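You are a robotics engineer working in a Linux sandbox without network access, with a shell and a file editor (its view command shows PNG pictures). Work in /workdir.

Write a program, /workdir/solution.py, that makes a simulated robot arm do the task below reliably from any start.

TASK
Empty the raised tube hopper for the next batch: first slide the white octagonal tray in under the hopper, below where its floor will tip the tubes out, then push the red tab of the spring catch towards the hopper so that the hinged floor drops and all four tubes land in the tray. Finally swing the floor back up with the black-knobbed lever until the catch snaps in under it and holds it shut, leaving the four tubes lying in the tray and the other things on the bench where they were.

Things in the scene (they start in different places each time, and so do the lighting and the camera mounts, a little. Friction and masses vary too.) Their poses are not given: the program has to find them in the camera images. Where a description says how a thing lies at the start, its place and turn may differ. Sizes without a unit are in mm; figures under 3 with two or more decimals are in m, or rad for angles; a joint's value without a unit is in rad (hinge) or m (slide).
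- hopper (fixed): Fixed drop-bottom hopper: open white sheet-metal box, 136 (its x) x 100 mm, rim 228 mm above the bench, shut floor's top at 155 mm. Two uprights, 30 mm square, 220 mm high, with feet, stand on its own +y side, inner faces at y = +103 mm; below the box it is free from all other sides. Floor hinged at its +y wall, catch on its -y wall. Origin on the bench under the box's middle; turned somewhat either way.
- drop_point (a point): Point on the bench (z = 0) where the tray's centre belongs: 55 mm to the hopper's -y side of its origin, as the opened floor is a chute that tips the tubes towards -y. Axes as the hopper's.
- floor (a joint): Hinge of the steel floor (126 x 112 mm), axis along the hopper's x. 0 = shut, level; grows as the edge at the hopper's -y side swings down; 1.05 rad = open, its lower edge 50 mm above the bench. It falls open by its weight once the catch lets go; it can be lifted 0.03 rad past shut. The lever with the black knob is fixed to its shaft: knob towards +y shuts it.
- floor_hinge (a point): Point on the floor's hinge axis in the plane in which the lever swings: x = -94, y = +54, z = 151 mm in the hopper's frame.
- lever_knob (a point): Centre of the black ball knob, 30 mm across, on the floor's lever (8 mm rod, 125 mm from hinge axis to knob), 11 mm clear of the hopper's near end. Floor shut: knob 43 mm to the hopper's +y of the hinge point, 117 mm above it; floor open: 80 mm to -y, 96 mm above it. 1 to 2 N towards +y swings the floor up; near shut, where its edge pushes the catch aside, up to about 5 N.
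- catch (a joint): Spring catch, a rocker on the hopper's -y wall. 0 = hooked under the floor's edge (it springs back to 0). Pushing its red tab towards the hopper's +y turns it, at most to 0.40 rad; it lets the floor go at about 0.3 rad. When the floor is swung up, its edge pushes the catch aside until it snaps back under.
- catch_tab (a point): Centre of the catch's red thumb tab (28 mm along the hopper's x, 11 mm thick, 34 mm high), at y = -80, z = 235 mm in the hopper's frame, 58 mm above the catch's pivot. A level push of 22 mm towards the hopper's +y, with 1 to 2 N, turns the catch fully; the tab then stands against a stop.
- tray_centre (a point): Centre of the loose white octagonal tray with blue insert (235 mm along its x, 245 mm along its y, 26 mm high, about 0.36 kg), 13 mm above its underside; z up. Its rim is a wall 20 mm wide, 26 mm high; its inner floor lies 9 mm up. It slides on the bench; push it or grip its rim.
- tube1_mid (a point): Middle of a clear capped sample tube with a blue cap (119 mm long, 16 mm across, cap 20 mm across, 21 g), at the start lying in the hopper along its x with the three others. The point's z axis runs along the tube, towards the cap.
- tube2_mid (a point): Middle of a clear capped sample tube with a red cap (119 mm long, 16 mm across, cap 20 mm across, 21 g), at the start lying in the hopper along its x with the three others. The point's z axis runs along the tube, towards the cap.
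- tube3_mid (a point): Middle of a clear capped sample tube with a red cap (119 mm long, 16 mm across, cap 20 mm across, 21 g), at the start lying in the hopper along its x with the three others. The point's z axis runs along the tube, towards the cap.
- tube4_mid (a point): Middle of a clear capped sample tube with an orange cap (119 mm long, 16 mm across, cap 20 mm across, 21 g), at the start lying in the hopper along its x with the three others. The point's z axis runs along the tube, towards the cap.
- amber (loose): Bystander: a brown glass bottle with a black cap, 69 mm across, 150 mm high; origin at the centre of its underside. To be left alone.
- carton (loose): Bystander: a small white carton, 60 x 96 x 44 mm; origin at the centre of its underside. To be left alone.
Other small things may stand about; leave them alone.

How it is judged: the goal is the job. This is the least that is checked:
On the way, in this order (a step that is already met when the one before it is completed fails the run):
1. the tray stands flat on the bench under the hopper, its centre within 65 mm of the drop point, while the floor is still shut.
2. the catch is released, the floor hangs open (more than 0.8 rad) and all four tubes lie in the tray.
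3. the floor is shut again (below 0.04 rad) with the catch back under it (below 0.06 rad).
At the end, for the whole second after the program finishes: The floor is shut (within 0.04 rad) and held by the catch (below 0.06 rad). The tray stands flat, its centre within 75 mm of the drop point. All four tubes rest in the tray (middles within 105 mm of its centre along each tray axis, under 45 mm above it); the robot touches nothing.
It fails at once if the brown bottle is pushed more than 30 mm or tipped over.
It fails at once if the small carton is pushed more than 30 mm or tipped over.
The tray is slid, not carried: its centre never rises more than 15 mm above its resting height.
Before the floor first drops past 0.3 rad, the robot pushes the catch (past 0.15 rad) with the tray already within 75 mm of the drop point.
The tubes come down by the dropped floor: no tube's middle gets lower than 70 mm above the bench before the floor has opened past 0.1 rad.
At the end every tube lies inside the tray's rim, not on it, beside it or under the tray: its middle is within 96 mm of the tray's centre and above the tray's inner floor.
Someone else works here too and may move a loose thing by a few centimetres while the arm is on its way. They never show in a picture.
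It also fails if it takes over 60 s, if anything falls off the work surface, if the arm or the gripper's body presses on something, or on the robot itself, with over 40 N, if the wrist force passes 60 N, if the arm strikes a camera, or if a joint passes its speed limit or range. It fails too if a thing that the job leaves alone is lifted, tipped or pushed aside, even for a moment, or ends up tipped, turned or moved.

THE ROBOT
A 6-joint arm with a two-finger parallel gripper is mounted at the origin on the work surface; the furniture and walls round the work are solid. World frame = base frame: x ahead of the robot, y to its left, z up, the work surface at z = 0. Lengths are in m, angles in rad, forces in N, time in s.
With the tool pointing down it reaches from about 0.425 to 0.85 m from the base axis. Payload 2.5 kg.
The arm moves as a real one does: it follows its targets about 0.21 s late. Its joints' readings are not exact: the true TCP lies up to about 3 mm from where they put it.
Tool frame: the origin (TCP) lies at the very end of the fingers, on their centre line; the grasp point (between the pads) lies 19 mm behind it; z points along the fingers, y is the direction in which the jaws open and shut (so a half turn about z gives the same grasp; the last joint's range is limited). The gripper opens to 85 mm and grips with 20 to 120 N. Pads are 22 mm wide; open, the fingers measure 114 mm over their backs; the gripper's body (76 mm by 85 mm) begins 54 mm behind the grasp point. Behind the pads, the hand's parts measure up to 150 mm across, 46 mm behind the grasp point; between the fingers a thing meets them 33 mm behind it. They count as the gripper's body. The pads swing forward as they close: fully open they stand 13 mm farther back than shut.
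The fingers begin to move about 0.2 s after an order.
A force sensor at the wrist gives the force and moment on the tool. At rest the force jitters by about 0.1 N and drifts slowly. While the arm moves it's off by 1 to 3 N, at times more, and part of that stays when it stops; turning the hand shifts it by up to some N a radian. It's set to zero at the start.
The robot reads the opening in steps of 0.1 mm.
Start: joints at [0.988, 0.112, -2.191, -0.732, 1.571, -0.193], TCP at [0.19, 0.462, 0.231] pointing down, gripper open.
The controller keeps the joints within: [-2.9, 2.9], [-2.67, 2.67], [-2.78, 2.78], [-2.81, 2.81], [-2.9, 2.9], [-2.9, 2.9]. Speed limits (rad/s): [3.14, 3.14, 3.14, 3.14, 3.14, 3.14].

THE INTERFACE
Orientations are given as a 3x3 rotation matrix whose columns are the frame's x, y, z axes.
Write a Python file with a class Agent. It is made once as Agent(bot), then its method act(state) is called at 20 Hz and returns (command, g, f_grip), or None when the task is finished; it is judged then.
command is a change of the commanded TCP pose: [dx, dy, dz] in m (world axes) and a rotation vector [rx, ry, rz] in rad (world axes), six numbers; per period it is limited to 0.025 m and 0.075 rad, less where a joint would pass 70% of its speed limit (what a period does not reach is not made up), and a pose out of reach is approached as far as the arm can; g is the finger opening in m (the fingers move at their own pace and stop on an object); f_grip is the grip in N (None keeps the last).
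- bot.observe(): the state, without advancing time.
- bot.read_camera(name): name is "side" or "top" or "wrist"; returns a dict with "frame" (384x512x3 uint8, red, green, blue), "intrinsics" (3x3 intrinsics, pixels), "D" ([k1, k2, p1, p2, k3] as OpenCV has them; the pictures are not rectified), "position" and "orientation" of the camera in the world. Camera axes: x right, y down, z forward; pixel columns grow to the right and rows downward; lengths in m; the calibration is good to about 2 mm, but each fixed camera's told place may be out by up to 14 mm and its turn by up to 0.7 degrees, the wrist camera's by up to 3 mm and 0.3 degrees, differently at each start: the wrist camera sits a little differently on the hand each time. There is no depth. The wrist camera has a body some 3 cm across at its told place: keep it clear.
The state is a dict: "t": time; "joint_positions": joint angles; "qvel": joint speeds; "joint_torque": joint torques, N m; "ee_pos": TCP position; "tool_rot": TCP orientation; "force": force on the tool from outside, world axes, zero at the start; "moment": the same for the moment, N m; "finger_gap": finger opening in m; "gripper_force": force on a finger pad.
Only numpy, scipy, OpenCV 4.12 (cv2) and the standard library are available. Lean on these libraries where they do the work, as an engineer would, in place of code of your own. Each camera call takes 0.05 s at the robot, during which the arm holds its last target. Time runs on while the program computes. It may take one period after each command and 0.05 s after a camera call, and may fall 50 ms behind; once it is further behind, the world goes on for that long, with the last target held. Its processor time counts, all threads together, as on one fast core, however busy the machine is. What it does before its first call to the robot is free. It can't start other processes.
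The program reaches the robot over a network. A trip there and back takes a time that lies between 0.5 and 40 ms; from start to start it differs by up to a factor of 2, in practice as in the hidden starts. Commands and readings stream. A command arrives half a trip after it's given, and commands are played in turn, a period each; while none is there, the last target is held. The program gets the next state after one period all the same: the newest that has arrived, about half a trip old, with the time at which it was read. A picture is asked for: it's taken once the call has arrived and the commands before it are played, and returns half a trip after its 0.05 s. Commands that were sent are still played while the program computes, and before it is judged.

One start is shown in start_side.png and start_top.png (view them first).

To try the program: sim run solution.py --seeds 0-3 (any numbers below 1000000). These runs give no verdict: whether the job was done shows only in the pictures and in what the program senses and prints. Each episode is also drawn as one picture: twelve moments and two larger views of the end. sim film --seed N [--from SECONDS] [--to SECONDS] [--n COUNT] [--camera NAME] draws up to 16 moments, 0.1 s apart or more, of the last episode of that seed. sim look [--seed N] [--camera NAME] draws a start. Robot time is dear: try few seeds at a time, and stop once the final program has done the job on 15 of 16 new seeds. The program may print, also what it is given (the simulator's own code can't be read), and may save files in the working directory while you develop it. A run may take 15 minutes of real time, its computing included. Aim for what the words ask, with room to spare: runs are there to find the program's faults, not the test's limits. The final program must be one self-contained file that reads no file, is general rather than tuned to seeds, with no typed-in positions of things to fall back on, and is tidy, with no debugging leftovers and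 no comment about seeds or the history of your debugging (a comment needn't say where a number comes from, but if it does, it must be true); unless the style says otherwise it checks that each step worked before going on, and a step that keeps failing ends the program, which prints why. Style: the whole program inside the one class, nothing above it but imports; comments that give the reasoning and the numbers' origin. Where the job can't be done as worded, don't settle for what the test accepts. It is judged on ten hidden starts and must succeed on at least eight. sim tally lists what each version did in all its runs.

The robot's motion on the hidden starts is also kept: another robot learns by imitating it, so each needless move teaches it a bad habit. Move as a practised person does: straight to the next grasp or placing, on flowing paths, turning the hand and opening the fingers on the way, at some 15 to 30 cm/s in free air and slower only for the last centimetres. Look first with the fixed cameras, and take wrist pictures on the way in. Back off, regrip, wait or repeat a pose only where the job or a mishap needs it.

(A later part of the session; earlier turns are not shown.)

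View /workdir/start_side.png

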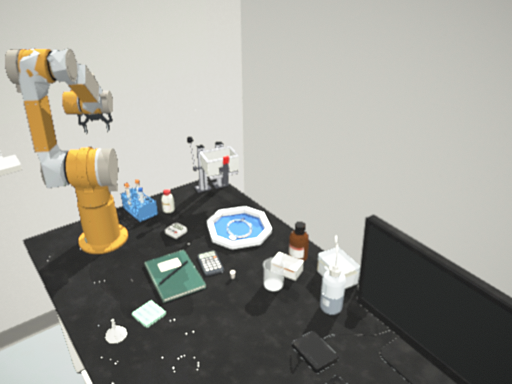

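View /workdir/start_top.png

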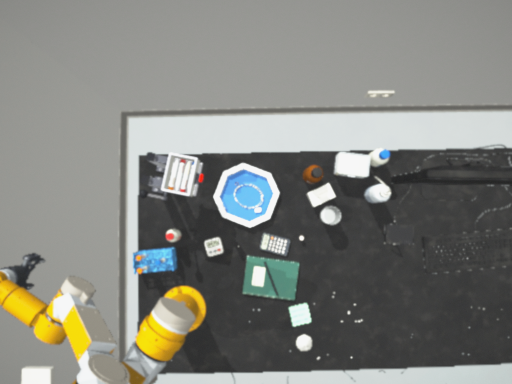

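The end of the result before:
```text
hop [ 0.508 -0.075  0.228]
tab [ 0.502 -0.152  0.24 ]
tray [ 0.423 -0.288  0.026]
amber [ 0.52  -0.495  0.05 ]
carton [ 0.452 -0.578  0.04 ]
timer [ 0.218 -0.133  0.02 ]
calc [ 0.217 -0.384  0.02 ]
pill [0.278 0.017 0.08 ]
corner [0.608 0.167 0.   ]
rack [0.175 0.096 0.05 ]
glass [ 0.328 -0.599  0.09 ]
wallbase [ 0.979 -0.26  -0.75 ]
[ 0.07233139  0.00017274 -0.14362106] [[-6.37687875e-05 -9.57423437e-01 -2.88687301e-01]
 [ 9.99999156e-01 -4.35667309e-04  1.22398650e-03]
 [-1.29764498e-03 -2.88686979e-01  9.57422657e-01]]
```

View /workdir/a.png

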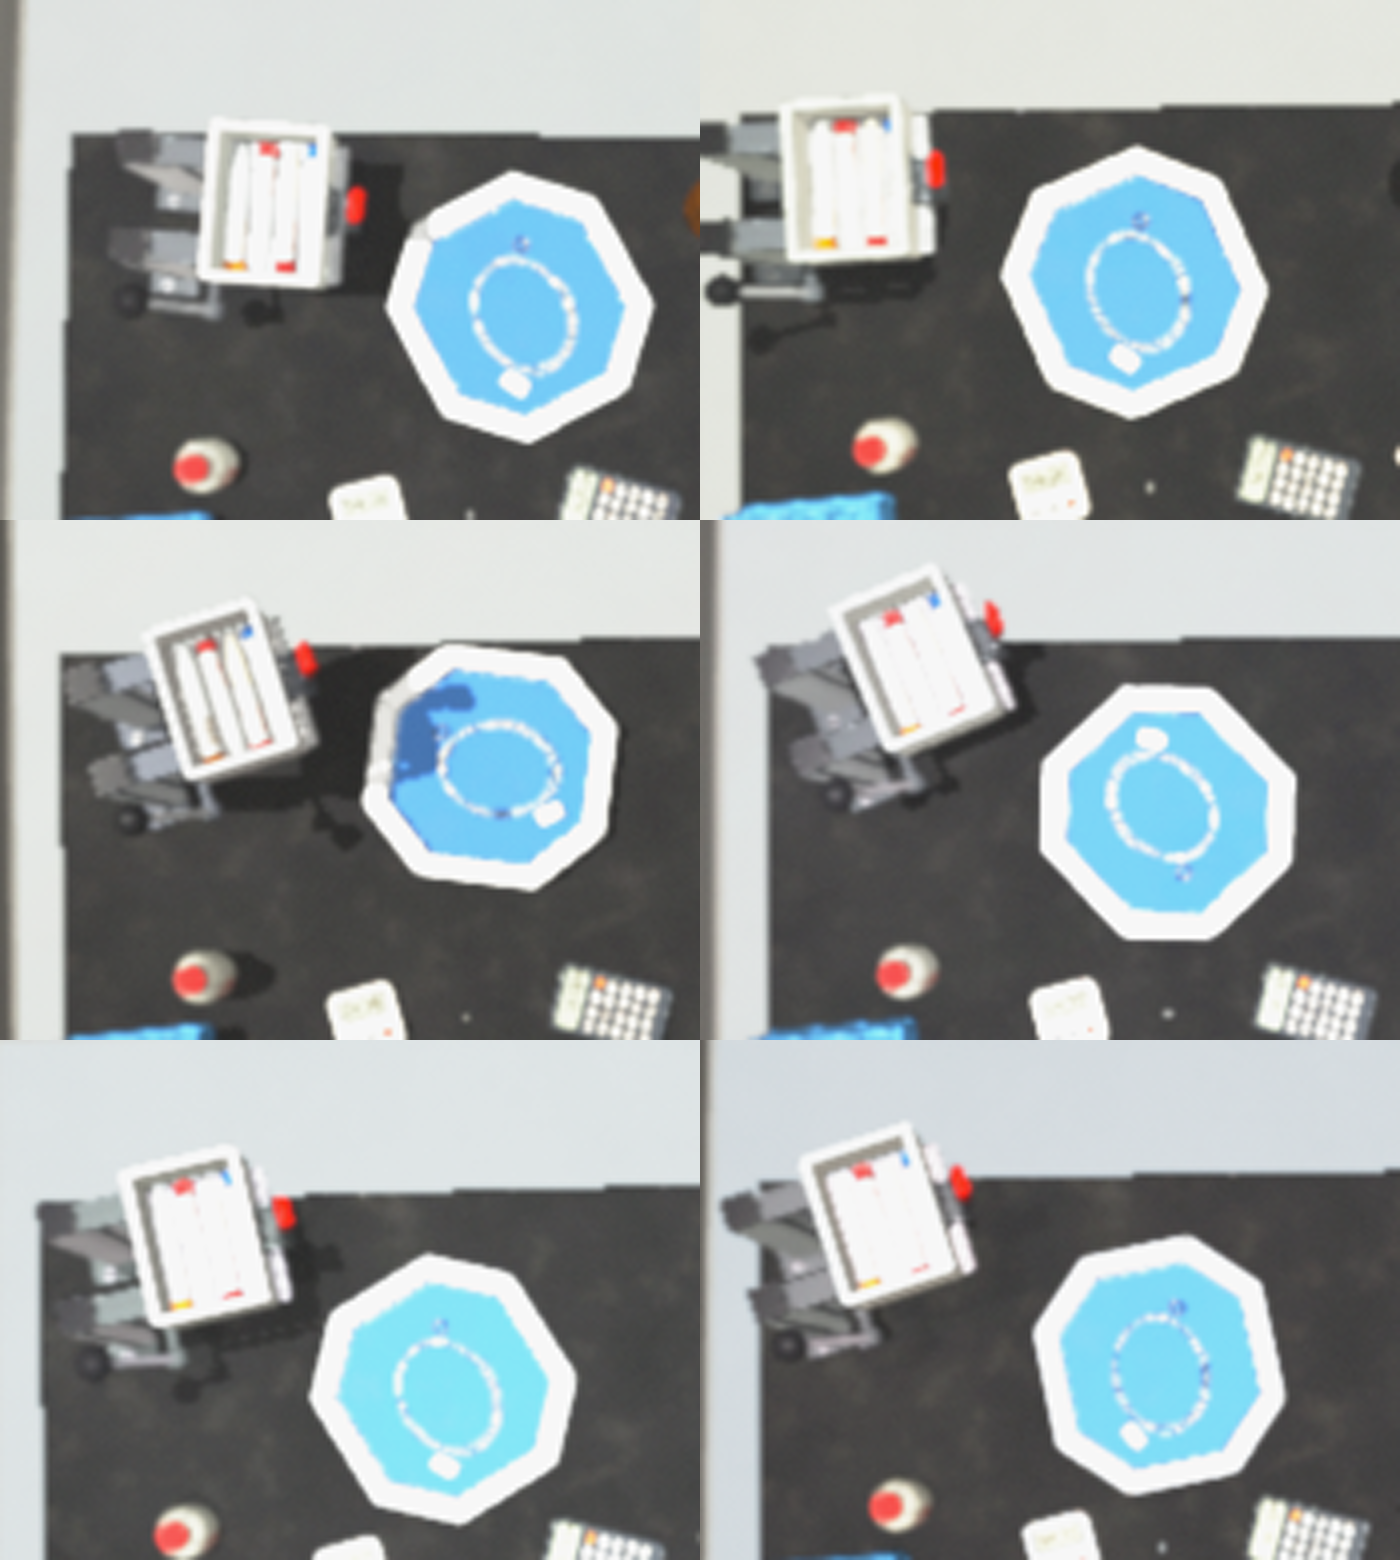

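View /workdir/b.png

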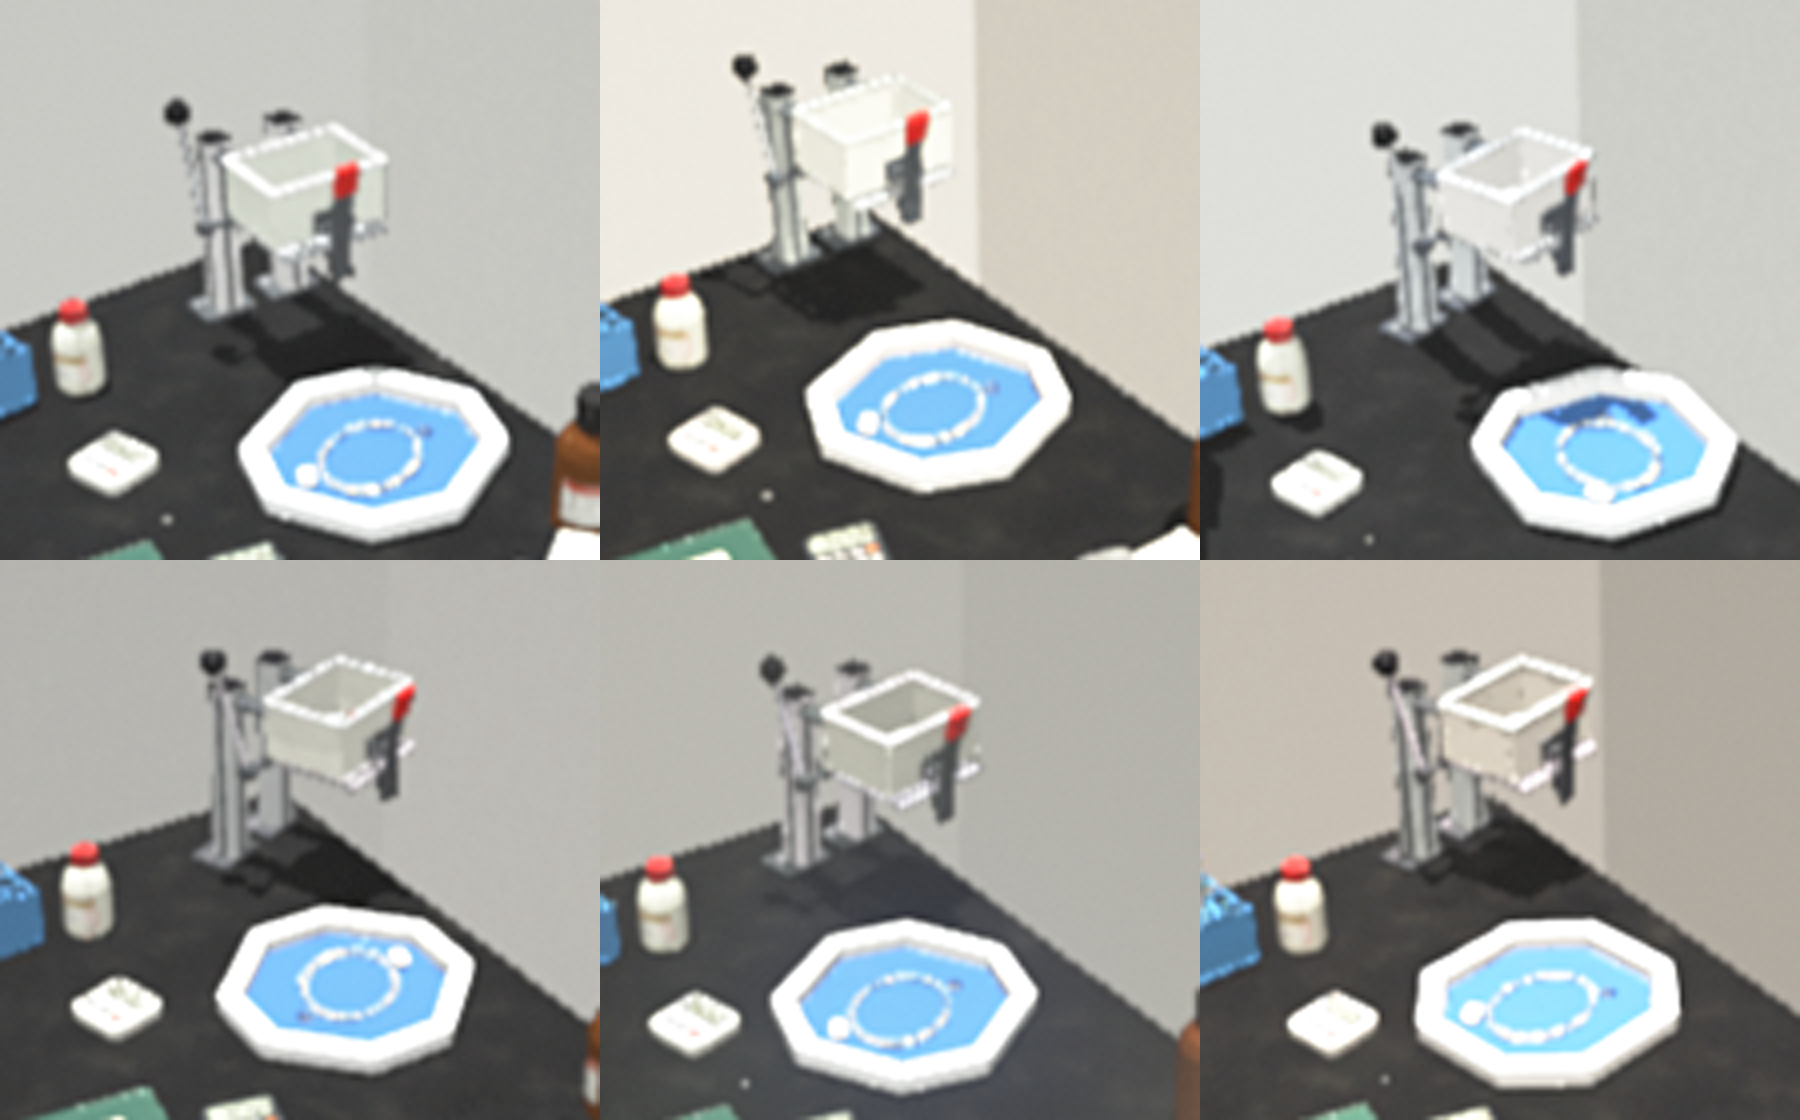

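```bash
cd /workdir; cat > ex.py <<'E'
import numpy as np, pickle, glob
from scipy.spatial.transform import Rotation as Ro
class Agent:
    def __init__(s,bot):
        s.bot=bot; s.g=None; s.L=[]; s.P=[]
    def R(s,h,t=0,u=0):
        return Ro.from_euler('ZYX',[h,t,np.pi+u])
    def go(s,p,R,T,g,pics=()):
        p=np.array(p);n=int(T*20);d=p-s.p;r=(R*s.r.inv()).as_rotvec();a=0
        for i in range(1,n+1):
            u=i/n;b=u*u*(3-2*u)
            yield np.r_[d,r]*(b-a),g,40
            a=b
            if i in pics: s.pic()
        s.p=p;s.r=R
    def pic(s,n='wrist'):
        c=s.bot.read_camera(n);c['n']=n;c['t']=s.st['t'];c['st']=s.bot.observe();s.P.append(c)
    def wait(s,n,g):
        for i in range(n): yield np.zeros(6),g,40
    def run(s):
        s.p=s.st['ee_pos'].copy();s.r=Ro.from_matrix(s.st['tool_rot'])
        s.pic('top');s.pic('side')
        yield from s.go([.46,.15,.36],s.R(.3),2,.045)
        s.pic()
        yield from s.go([.46,-.25,.36],s.R(0),2.4,.045,(12,18,24,30,36))
        yield from s.wait(10,.045);s.pic()
        yield from s.go([.42,-.39,.2],s.R(0),1.4,.045,(14,))
        yield from s.wait(10,.045);s.pic();s.pic('top');s.pic('side')
        yield from s.go([.42,-.39,.09],s.R(0),1,.045)
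        yield from s.wait(10,.045);s.pic();s.pic('top');s.pic('side')
        yield from s.go([.49,-.25,.33],s.R(0),1.5,.0)
        yield from s.wait(10,0);s.pic();s.pic('top');s.pic('side')
        yield from s.go([.46,-.08,.34],s.R(0),1.2,.0)
        yield from s.wait(10,0);s.pic()
        yield from s.go([.39,-.08,.34],s.R(0),1,.0)
        yield from s.wait(10,0);s.pic();s.pic('side');s.pic('top')
        yield from s.go([.42,-.08,.36],s.R(.3,.3,.25),1,.0)
        yield from s.wait(10,0);s.pic();s.pic('side')
    def act(s,st):
        s.st=st
        if s.g is None: s.g=s.run()
        c=next(s.g,None); s.L.append((st,c))
        if c is None: pickle.dump((s.L,s.P),open('/workdir/d/ex.pkl','wb'))
        return c
E
sim run ex.py --seeds 0; python3 -c "
import cv2,numpy as np,pickle
L,P=pickle.load(open('d/ex.pkl','rb'))
W=[p['frame'][...,::-1] for p in P if p['n']=='wrist'];print(len(W))
W+= [W[0]*0]*(15-len(W))
cv2.imwrite('a.png',np.vstack([np.hstack(W[i:i+3]) for i in range(0,15,3)]))
W=[p['frame'][...,::-1] for p in P if p['n']!='wrist'][2:];print(len(W))
cv2.imwrite('b.png',np.vstack([np.hstack(W[i:i+3]) for i in range(0,9,3)]))
"
```

View /workdir/a.png

View /workdir/b.png

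```text
seed 0: ran (17.92 s, 0.1 s of it while the program computed)
  peaks (forces smoothed over 0.04 s; joint_speed as a share of its limit): {'wrist_N': 1.12, 'joint_speed': 0.27}
seed 0 drawn, picture: /workdir/pics/film_3_0.png
1 run
14
9
```

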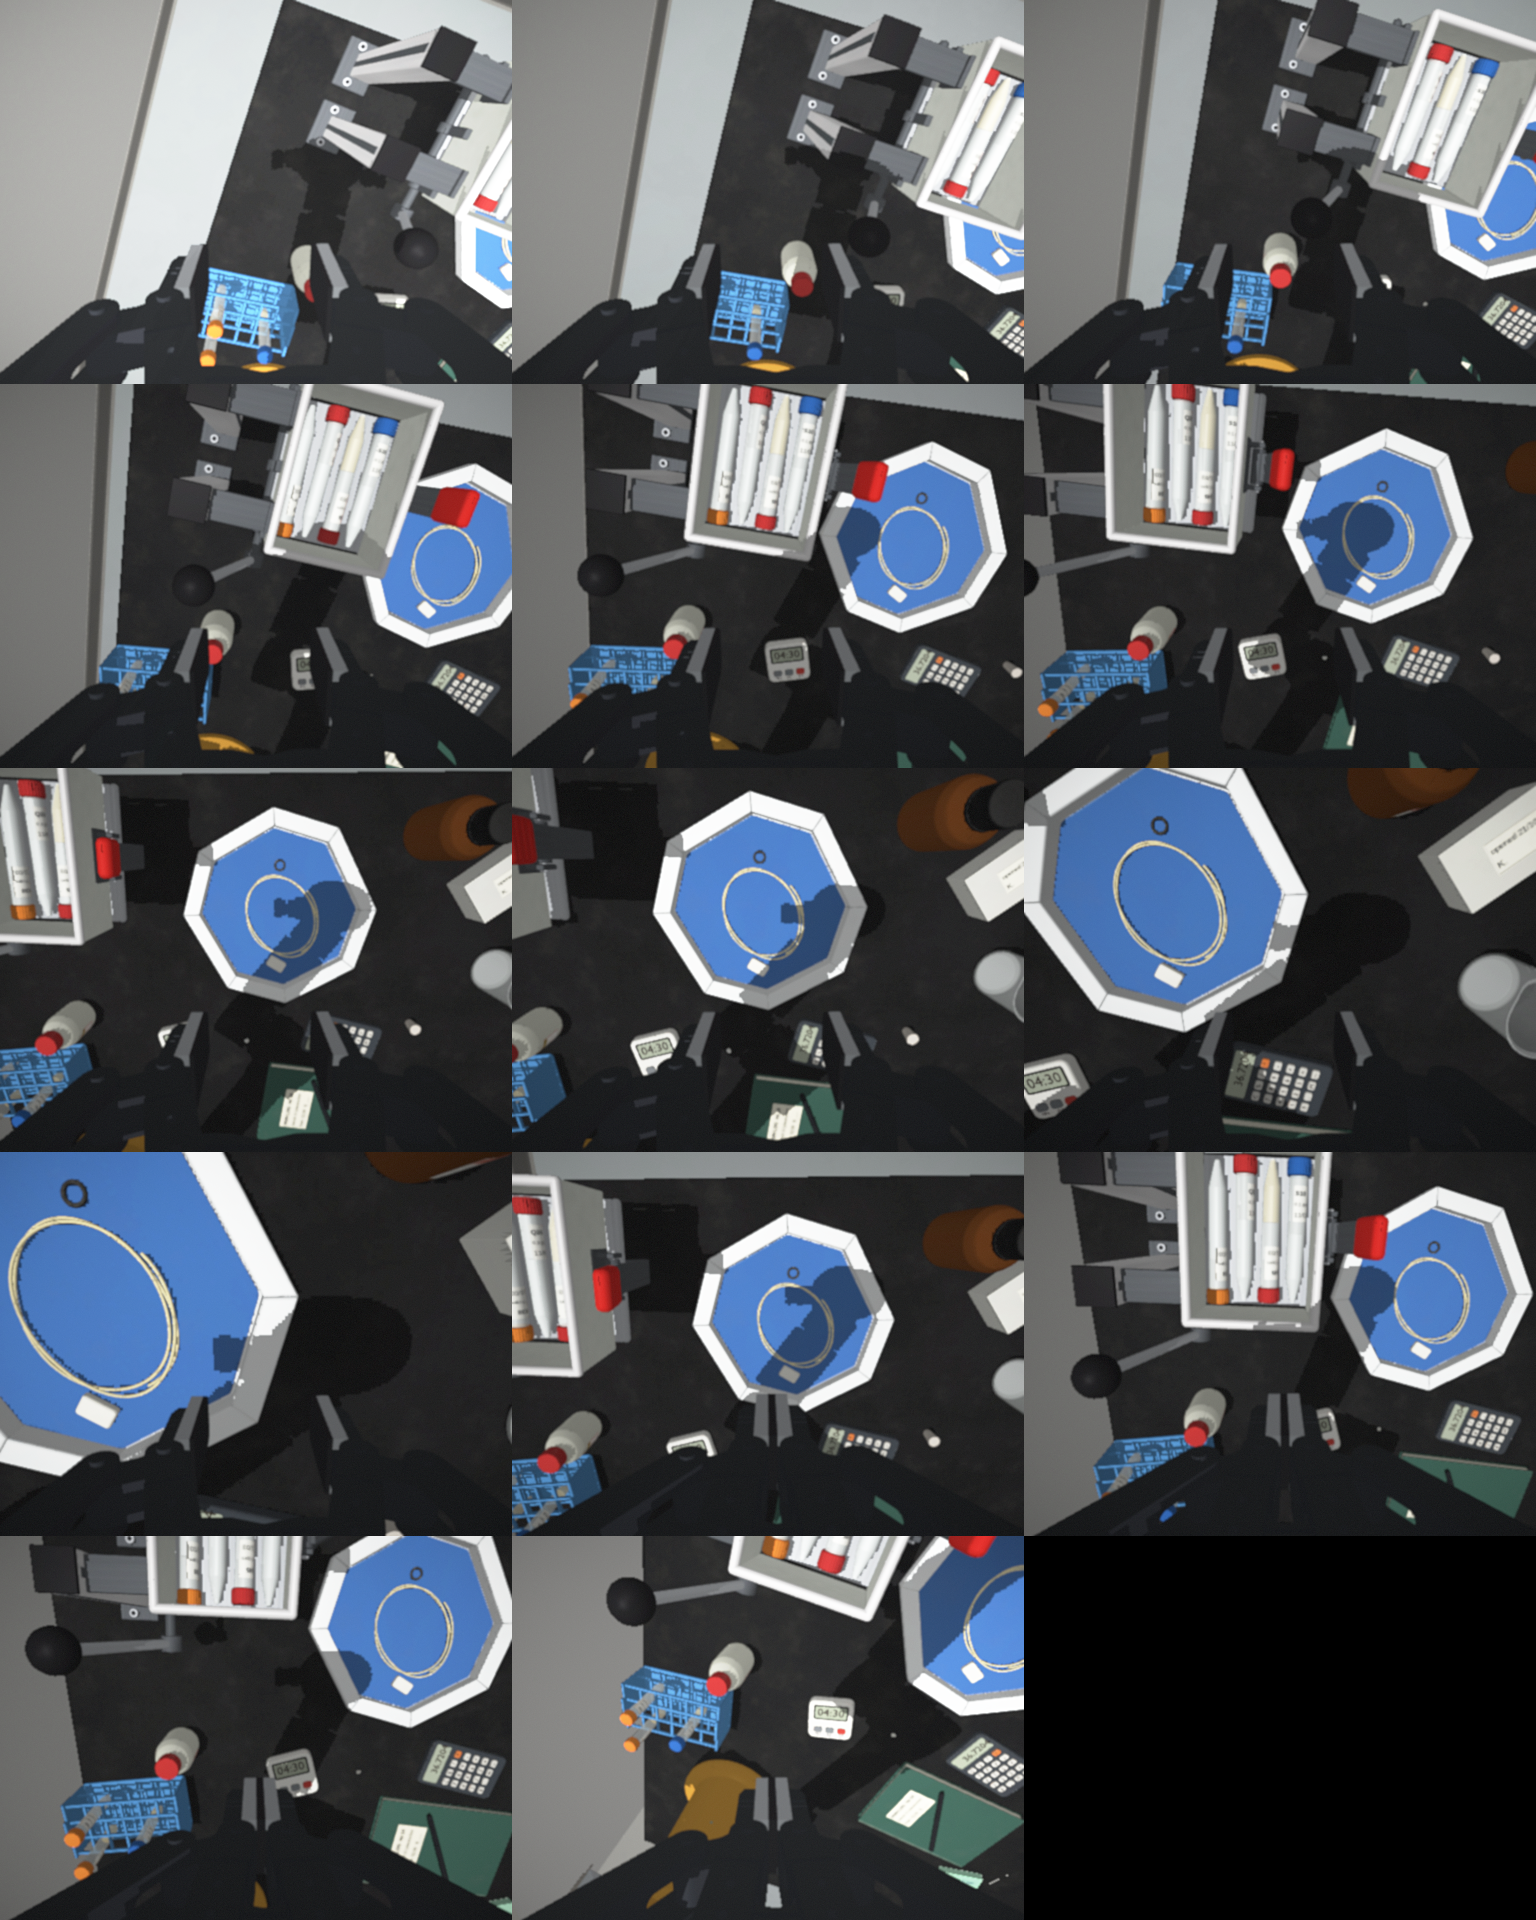

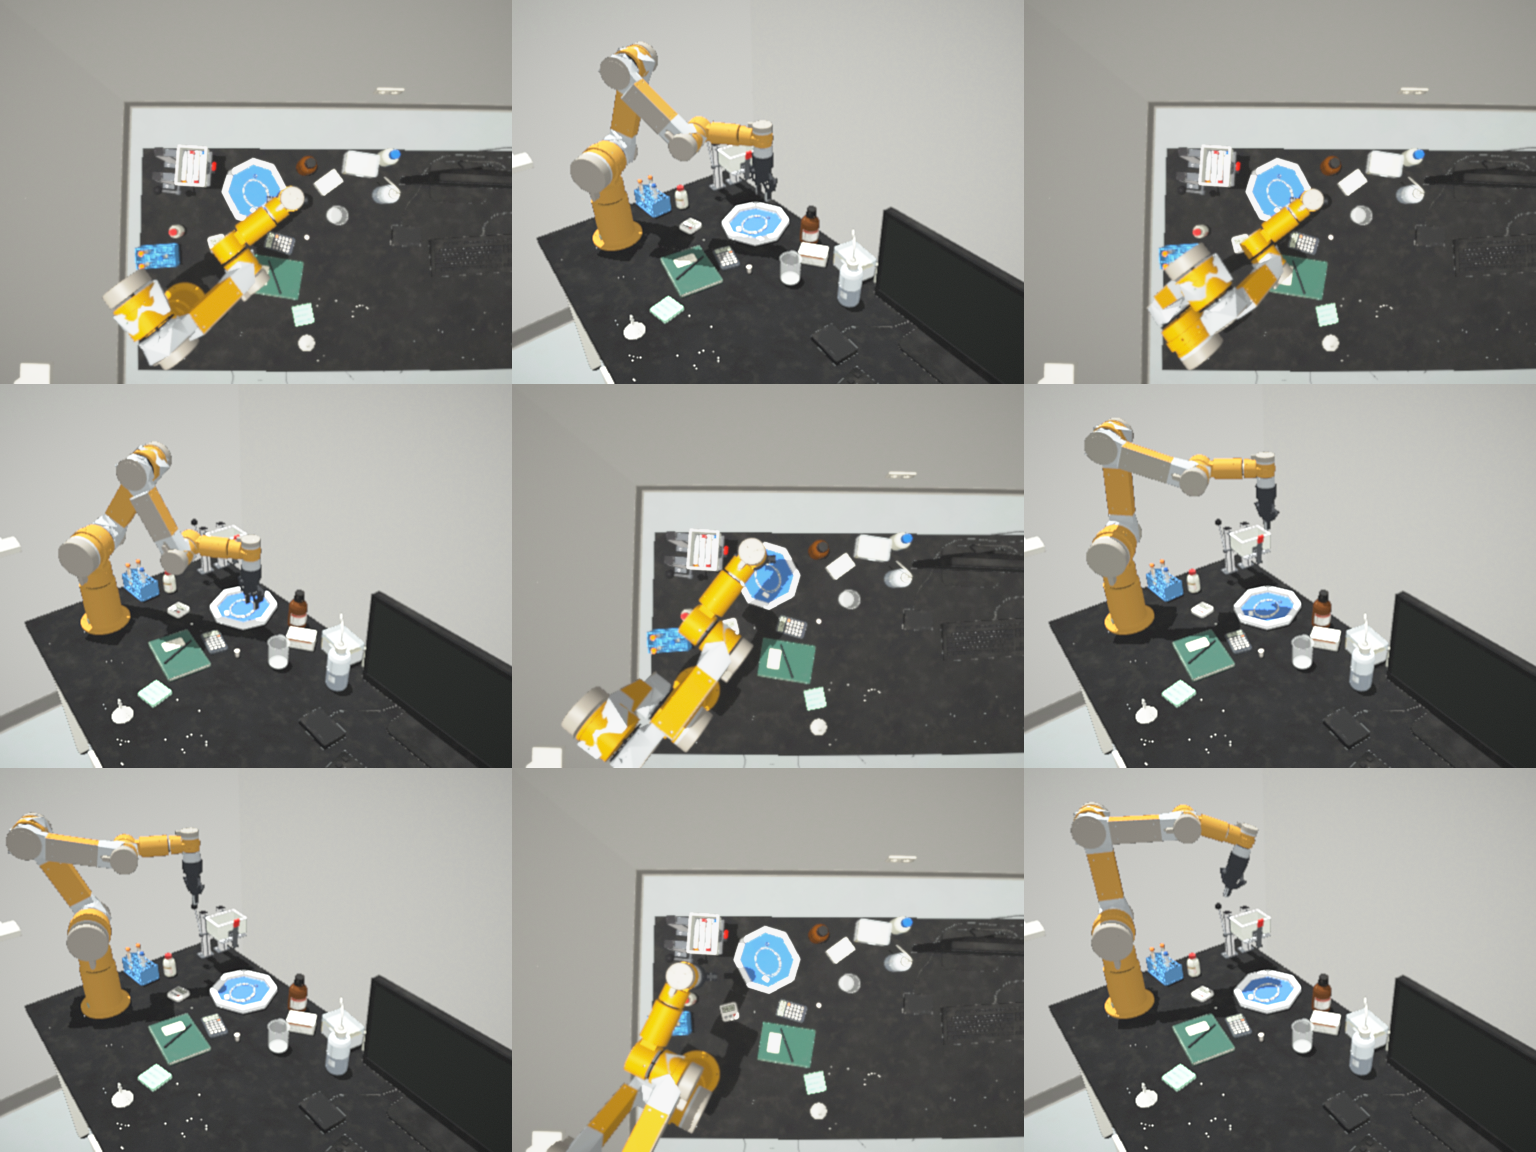

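```bash
cd /workdir; cat > kin.py <<'E'
import numpy as np,pickle
from scipy.spatial.transform import Rotation as Ro
from scipy.optimize import least_squares
np.set_printoptions(precision=4,suppress=True,linewidth=150)
L,P=pickle.load(open('d/ex.pkl','rb'))
Q=np.array([s['joint_positions'] for s,c in L]);X=np.array([s['ee_pos'] for s,c in L]);Rm=np.array([s['tool_rot'] for s,c in L])
def fk(q,a):
    h,l1,l2,l3,d,lt,o=a
    R=Ro.from_euler('z',q[0]).as_matrix();p=np.array([0,0,h])+R@[o,d,0]
    R=R@Ro.from_euler('y',-q[1]).as_matrix();p=p+R@[0,0,l1]
    R=R@Ro.from_euler('y',-q[2]*S[0]).as_matrix();p=p+R@[0,0,l2]
    R=R@Ro.from_euler('y',-q[3]*S[1]).as_matrix();p=p+R@[0,0,l3]
    return p,R
for i in [0,60,120,170,220,290,-1]: print(Q[i],X[i],Rm[i][:,2])
# generic: sin/cos basis
for sg in [(1,-1,1)]:
    a1=Q[:,1];a2=a1-Q[:,2];a3=a2+Q[:,3]
    for lt in [0]:
        c,s=np.cos(Q[:,0]),np.sin(Q[:,0])
        def res(a):
            h,l1,l2,l3,d,lt=a
            r=l1*np.sin(a1)+l2*np.sin(a2)+l3*np.sin(a3);z=h+l1*np.cos(a1)+l2*np.cos(a2)+l3*np.cos(a3)
            return (np.c_[r*c-d*s,r*s+d*c,z]+lt*Rm[:,:,2]-X).ravel()
        r=least_squares(res,[.3,.3,.3,.2,.1,.3]);print(r.x,np.abs(r.fun).max())
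# tracking
p=X[0].copy();C=[]
for s,c in L:
    C.append(p.copy())
    if c is not None:p=p+c[0][:3]
C=np.array(C)
for i in range(0,len(L),6): print(round(L[i][0]['t'],3),C[i],(X[i]-C[i])*1e3,L[i][0]['force'],L[i][0]['finger_gap'])
for c in P:
    if c['n']=='wrist': print(c['t'],c['st']['t'],c['st']['tool_rot'].T@(c['position']-c['st']['ee_pos']))
E
python3 kin.py; python3 -c "
import cv2,numpy as np,pickle
L,P=pickle.load(open('d/ex.pkl','rb'))
W=[p['frame'][...,::-1] for p in P if p['n']=='wrist']
cv2.imwrite('a.png',cv2.resize(np.vstack([np.hstack([W[3],W[4]]),np.hstack([W[6],W[8]])]),None,fx=2,fy=2,interpolation=cv2.INTER_CUBIC))"
```

View /workdir/a.png

```text
[ 0.9875  0.1115 -2.191  -0.7272  1.5708 -0.1925] [0.1899 0.4614 0.2302] [-0.0025 -0.0038 -1.    ]
[-0.1257 -0.197  -1.9953 -0.2325  1.5709 -0.3405] [0.4611 0.0382 0.3613] [ 0.005  -0.0006 -1.    ]
[-0.8506  0.2173 -1.9868 -0.636   1.5734 -0.8501] [ 0.4332 -0.3477  0.2488] [ 0.0037 -0.0003 -1.    ]
[-0.9156  0.6402 -2.0729 -1.1454  1.5738 -0.9155] [ 0.4204 -0.3889  0.0913] [ 0.0043 -0.0006 -1.    ]
[-0.5557 -0.0208 -1.9316 -0.3454  1.5724 -0.556 ] [ 0.4798 -0.1849  0.3356] [ 0.0054 -0.0014 -1.    ]
[-0.4203 -0.0739 -1.6941  0.2836  1.5778 -0.6447] [ 0.4172 -0.0799  0.3577] [-0.2956  0.1398 -0.945 ]
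[-0.4129 -0.023  -1.6134  0.3636  1.5733 -0.6741] [ 0.4204 -0.0791  0.361 ] [-0.3414  0.1524 -0.9275]
[0.3138 0.354  0.3016 0.227  0.0957 0.2328] 3.9486025560364624e-11
0.0 [0.1899 0.4614 0.2302] [0. 0. 0.] [0. 0. 0.] 0.085342
0.417 [0.2063 0.4425 0.2381] [-12.3042  16.597   -4.4088] [-1.0808  0.5908  0.2814] 0.074408
0.717 [0.2482 0.3941 0.2583] [-28.4536  35.104  -12.6315] [-1.1399 -0.666  -0.0756] 0.045014000000000005
1.017 [0.3047 0.329  0.2854] [-37.7893  46.8679 -16.9621] [ 2.5913  0.4759 -0.0955] 0.045014000000000005
1.317 [0.3649 0.2596 0.3143] [-40.6013  49.3744 -19.0871] [-0.1867 -0.8018 -0.7173] 0.045014000000000005
1.617 [0.4178 0.1987 0.3397] [-35.6234  43.227  -16.6202] [2.2139 0.1933 0.7231] 0.045014000000000005
1.917 [0.4524 0.1587 0.3564] [-23.1933  27.7389  -9.3379] [ 4.3317 -2.2187  0.7076] 0.045014000000000005
2.275 [0.46  0.148 0.36 ] [-2.6445  6.0683 -0.265 ] [ 3.8397 -2.0095  0.3532] 0.045014000000000005
2.575 [0.46   0.1204 0.36  ] [ 0.8034 21.5915  0.7921] [ 2.9343 -1.9219  0.4297] 0.045014000000000005
2.933 [0.46   0.0678 0.36  ] [ 0.9418 30.8077  1.276 ] [ 3.4496 -1.5819  0.1477] 0.045014000000000005
3.292 [ 0.46   -0.0005  0.36  ] [ 1.0815 38.6204  1.2916] [ 3.7785 -2.4962 -0.302 ] 0.045014000000000005
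3.65 [ 0.46   -0.0749  0.36  ] [ 0.1715 41.6261  1.0163] [ 2.7167 -2.8707 -0.8852] 0.045014000000000005
4.008 [ 0.46   -0.1463  0.36  ] [-0.4386 39.6499  0.4089] [ 3.4287 -2.1807 -0.2791] 0.045014000000000005
4.375 [ 0.46   -0.2052  0.36  ] [-0.5076 31.2921  0.222 ] [ 2.5363 -2.4076 -0.3346] 0.045014000000000005
4.675 [ 0.46   -0.2421  0.36  ] [ 0.5829 25.1088  0.7677] [ 3.6856 -4.9563 -0.1933] 0.045014000000000005
4.975 [ 0.46 -0.25  0.36] [0.5767 5.777  0.7773] [ 3.7676 -4.2246 -0.0688] 0.045014000000000005
5.275 [ 0.46 -0.25  0.36] [0.6671 1.5019 1.1223] [ 3.6541 -3.7312  0.0104] 0.045014000000000005
5.642 [ 0.4578 -0.2578  0.3511] [ 3.1102  7.7323 10.1063] [ 3.358  -3.2457  0.2273] 0.045014000000000005
5.942 [ 0.4483 -0.2908  0.3134] [ 7.6867 23.812  27.9709] [ 4.8316 -3.1079  1.0456] 0.045014000000000005
6.308 [ 0.4357 -0.3349  0.263 ] [ 7.1381 24.2631 26.4412] [ 2.2536 -4.4542 -1.1211] 0.045014000000000005
6.608 [ 0.4247 -0.3735  0.2189] [ 8.4301 25.7872 29.9318] [ 3.093  -3.9419 -0.0168] 0.045014000000000005
6.908 [ 0.42 -0.39  0.2 ] [ 3.3122 10.5598 11.4335] [ 2.8708 -3.437   0.414 ] 0.045014000000000005
7.208 [ 0.42 -0.39  0.2 ] [1.0944 1.5529 2.2839] [ 3.5809 -3.4312  0.2107] 0.045014000000000005
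7.692 [ 0.42   -0.39    0.1969] [0.6807 0.9184 4.2676] [ 3.8394 -3.3036  0.1079] 0.045014000000000005
7.992 [ 0.42   -0.39    0.1613] [ 0.9081  0.571  26.7973] [ 2.4617 -4.2247  0.41  ] 0.045014000000000005
8.292 [ 0.42   -0.39    0.1138] [ 0.8887  0.5022 32.755 ] [ 4.7992 -3.525  -0.4582] 0.045014000000000005
8.592 [ 0.42 -0.39  0.09] [ 0.5279  0.8443 14.3492] [ 3.7487 -3.7373 -0.9557] 0.045014000000000005
8.892 [ 0.42 -0.39  0.09] [0.7785 0.5796 2.4127] [ 3.6214 -3.7282  0.1135] 0.045014000000000005
9.375 [ 0.4209 -0.3882  0.0931] [-0.2913 -0.9764 -1.8251] [ 3.7594 -3.5629  0.1648] 0.045014000000000005
9.675 [ 0.4323 -0.3654  0.1321] [ -8.2533 -15.7391 -28.1515] [ 4.3857 -4.6385  0.4471] 0.018034
9.975 [ 0.4515 -0.327   0.198 ] [-13.1112 -25.5754 -45.7915] [ 1.5213 -2.5333 -1.0234] 0.0
10.275 [ 0.4719 -0.2863  0.2678] [-13.1636 -27.0617 -47.5974] [ 1.9758 -4.2865  0.1237] 0.0
10.575 [ 0.4866 -0.2568  0.3183] [ -9.1571 -18.5721 -33.3332] [ 3.7398 -4.0513  1.1892] 0.0
10.875 [ 0.49 -0.25  0.33] [-1.8276 -2.3422 -6.0081] [ 3.4914 -3.7709  0.5418] 0.0
11.175 [ 0.49 -0.25  0.33] [-0.0209  0.8025 -0.2918] [ 3.3028 -3.5651 -0.2999] 0.0
11.65 [ 0.4878 -0.2374  0.3307] [  2.8446 -10.9043   0.7733] [ 3.9861 -4.1183  0.3622] 0.0
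11.95 [ 0.4787 -0.1861  0.3338] [  7.1743 -34.8134  -0.6292] [ 5.4516 -4.8505 -0.495 ] 0.0
12.25 [ 0.4678 -0.1241  0.3374] [  8.5572 -40.5376  -0.5081] [ 3.9342 -2.4254 -0.0599] 0.0
12.55 [ 0.4606 -0.0833  0.3398] [  5.6974 -24.7424   0.8178] [ 3.3129 -2.0746  0.9068] 0.0
12.85 [ 0.46 -0.08  0.34] [ 1.2427 -2.0996  1.1478] [ 3.363  -3.3725  0.1363] 0.0
13.15 [ 0.46 -0.08  0.34] [0.6098 0.444  0.9323] [ 3.9249 -3.7772  0.0716] 0.0
13.508 [ 0.4449 -0.08    0.34  ] [12.3818  1.4667  0.8931] [ 3.8689 -3.028  -0.1193] 0.0
13.808 [ 0.4146 -0.08    0.34  ] [21.0042  1.0261  1.417 ] [ 3.1316 -4.1741  0.377 ] 0.0
14.108 [ 0.392 -0.08   0.34 ] [15.0215  0.8971  1.8817] [ 3.7293 -3.3988  0.7825] 0.0
14.408 [ 0.39 -0.08  0.34] [2.3249 0.7843 1.4102] [ 3.9492 -3.7732  0.0519] 0.0
14.708 [ 0.39 -0.08  0.34] [0.7089 0.8368 0.9461] [ 3.8431 -3.6323  0.0271] 0.0
15.192 [ 0.3965 -0.08    0.3443] [-5.0978  1.0765 -2.3845] [ 3.9272 -3.0109  0.2661] 0.0
15.492 [ 0.4094 -0.08    0.353 ] [-8.4493  0.1549 -4.8167] [ 2.7988 -3.2471  0.2541] 0.0
15.792 [ 0.4192 -0.08    0.3594] [-5.2285  0.1655 -3.5408] [ 4.3593 -2.4082 -0.9771] 0.0
16.092 [ 0.42 -0.08  0.36] [ 0.1189  0.2367 -0.5379] [ 3.4268 -2.2532 -1.0744] 0.0
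16.392 [ 0.42 -0.08  0.36] [0.4385 0.9055 1.013 ] [ 2.7044 -2.4111 -0.9604] 0.0
2.1167 2.175 [ 0.0703 -0.0049 -0.1423]
2.775 2.8333 [ 0.0743 -0.0072 -0.1435]
3.1333 3.1917 [ 0.0745 -0.0101 -0.1435]
3.4917 3.55 [ 0.0745 -0.0117 -0.1437]
3.85 3.9083 [ 0.0736 -0.0119 -0.1436]
4.2083 4.275 [ 0.0731 -0.0122 -0.1437]
5.375 5.4417 [ 0.0723  0.0001 -0.1436]
6.1417 6.2083 [ 0.0746 -0.0079 -0.1528]
7.4083 7.475 [ 0.0724  0.0001 -0.1437]
9.0917 9.1583 [ 0.0723  0.0002 -0.1437]
11.275 11.3333 [ 0.0723  0.0002 -0.1434]
13.15 13.2083 [ 0.0723  0.0003 -0.1436]
14.7083 14.7667 [ 0.0724  0.0002 -0.1436]
16.3917 16.4583 [ 0.0723  0.0002 -0.1436]
```

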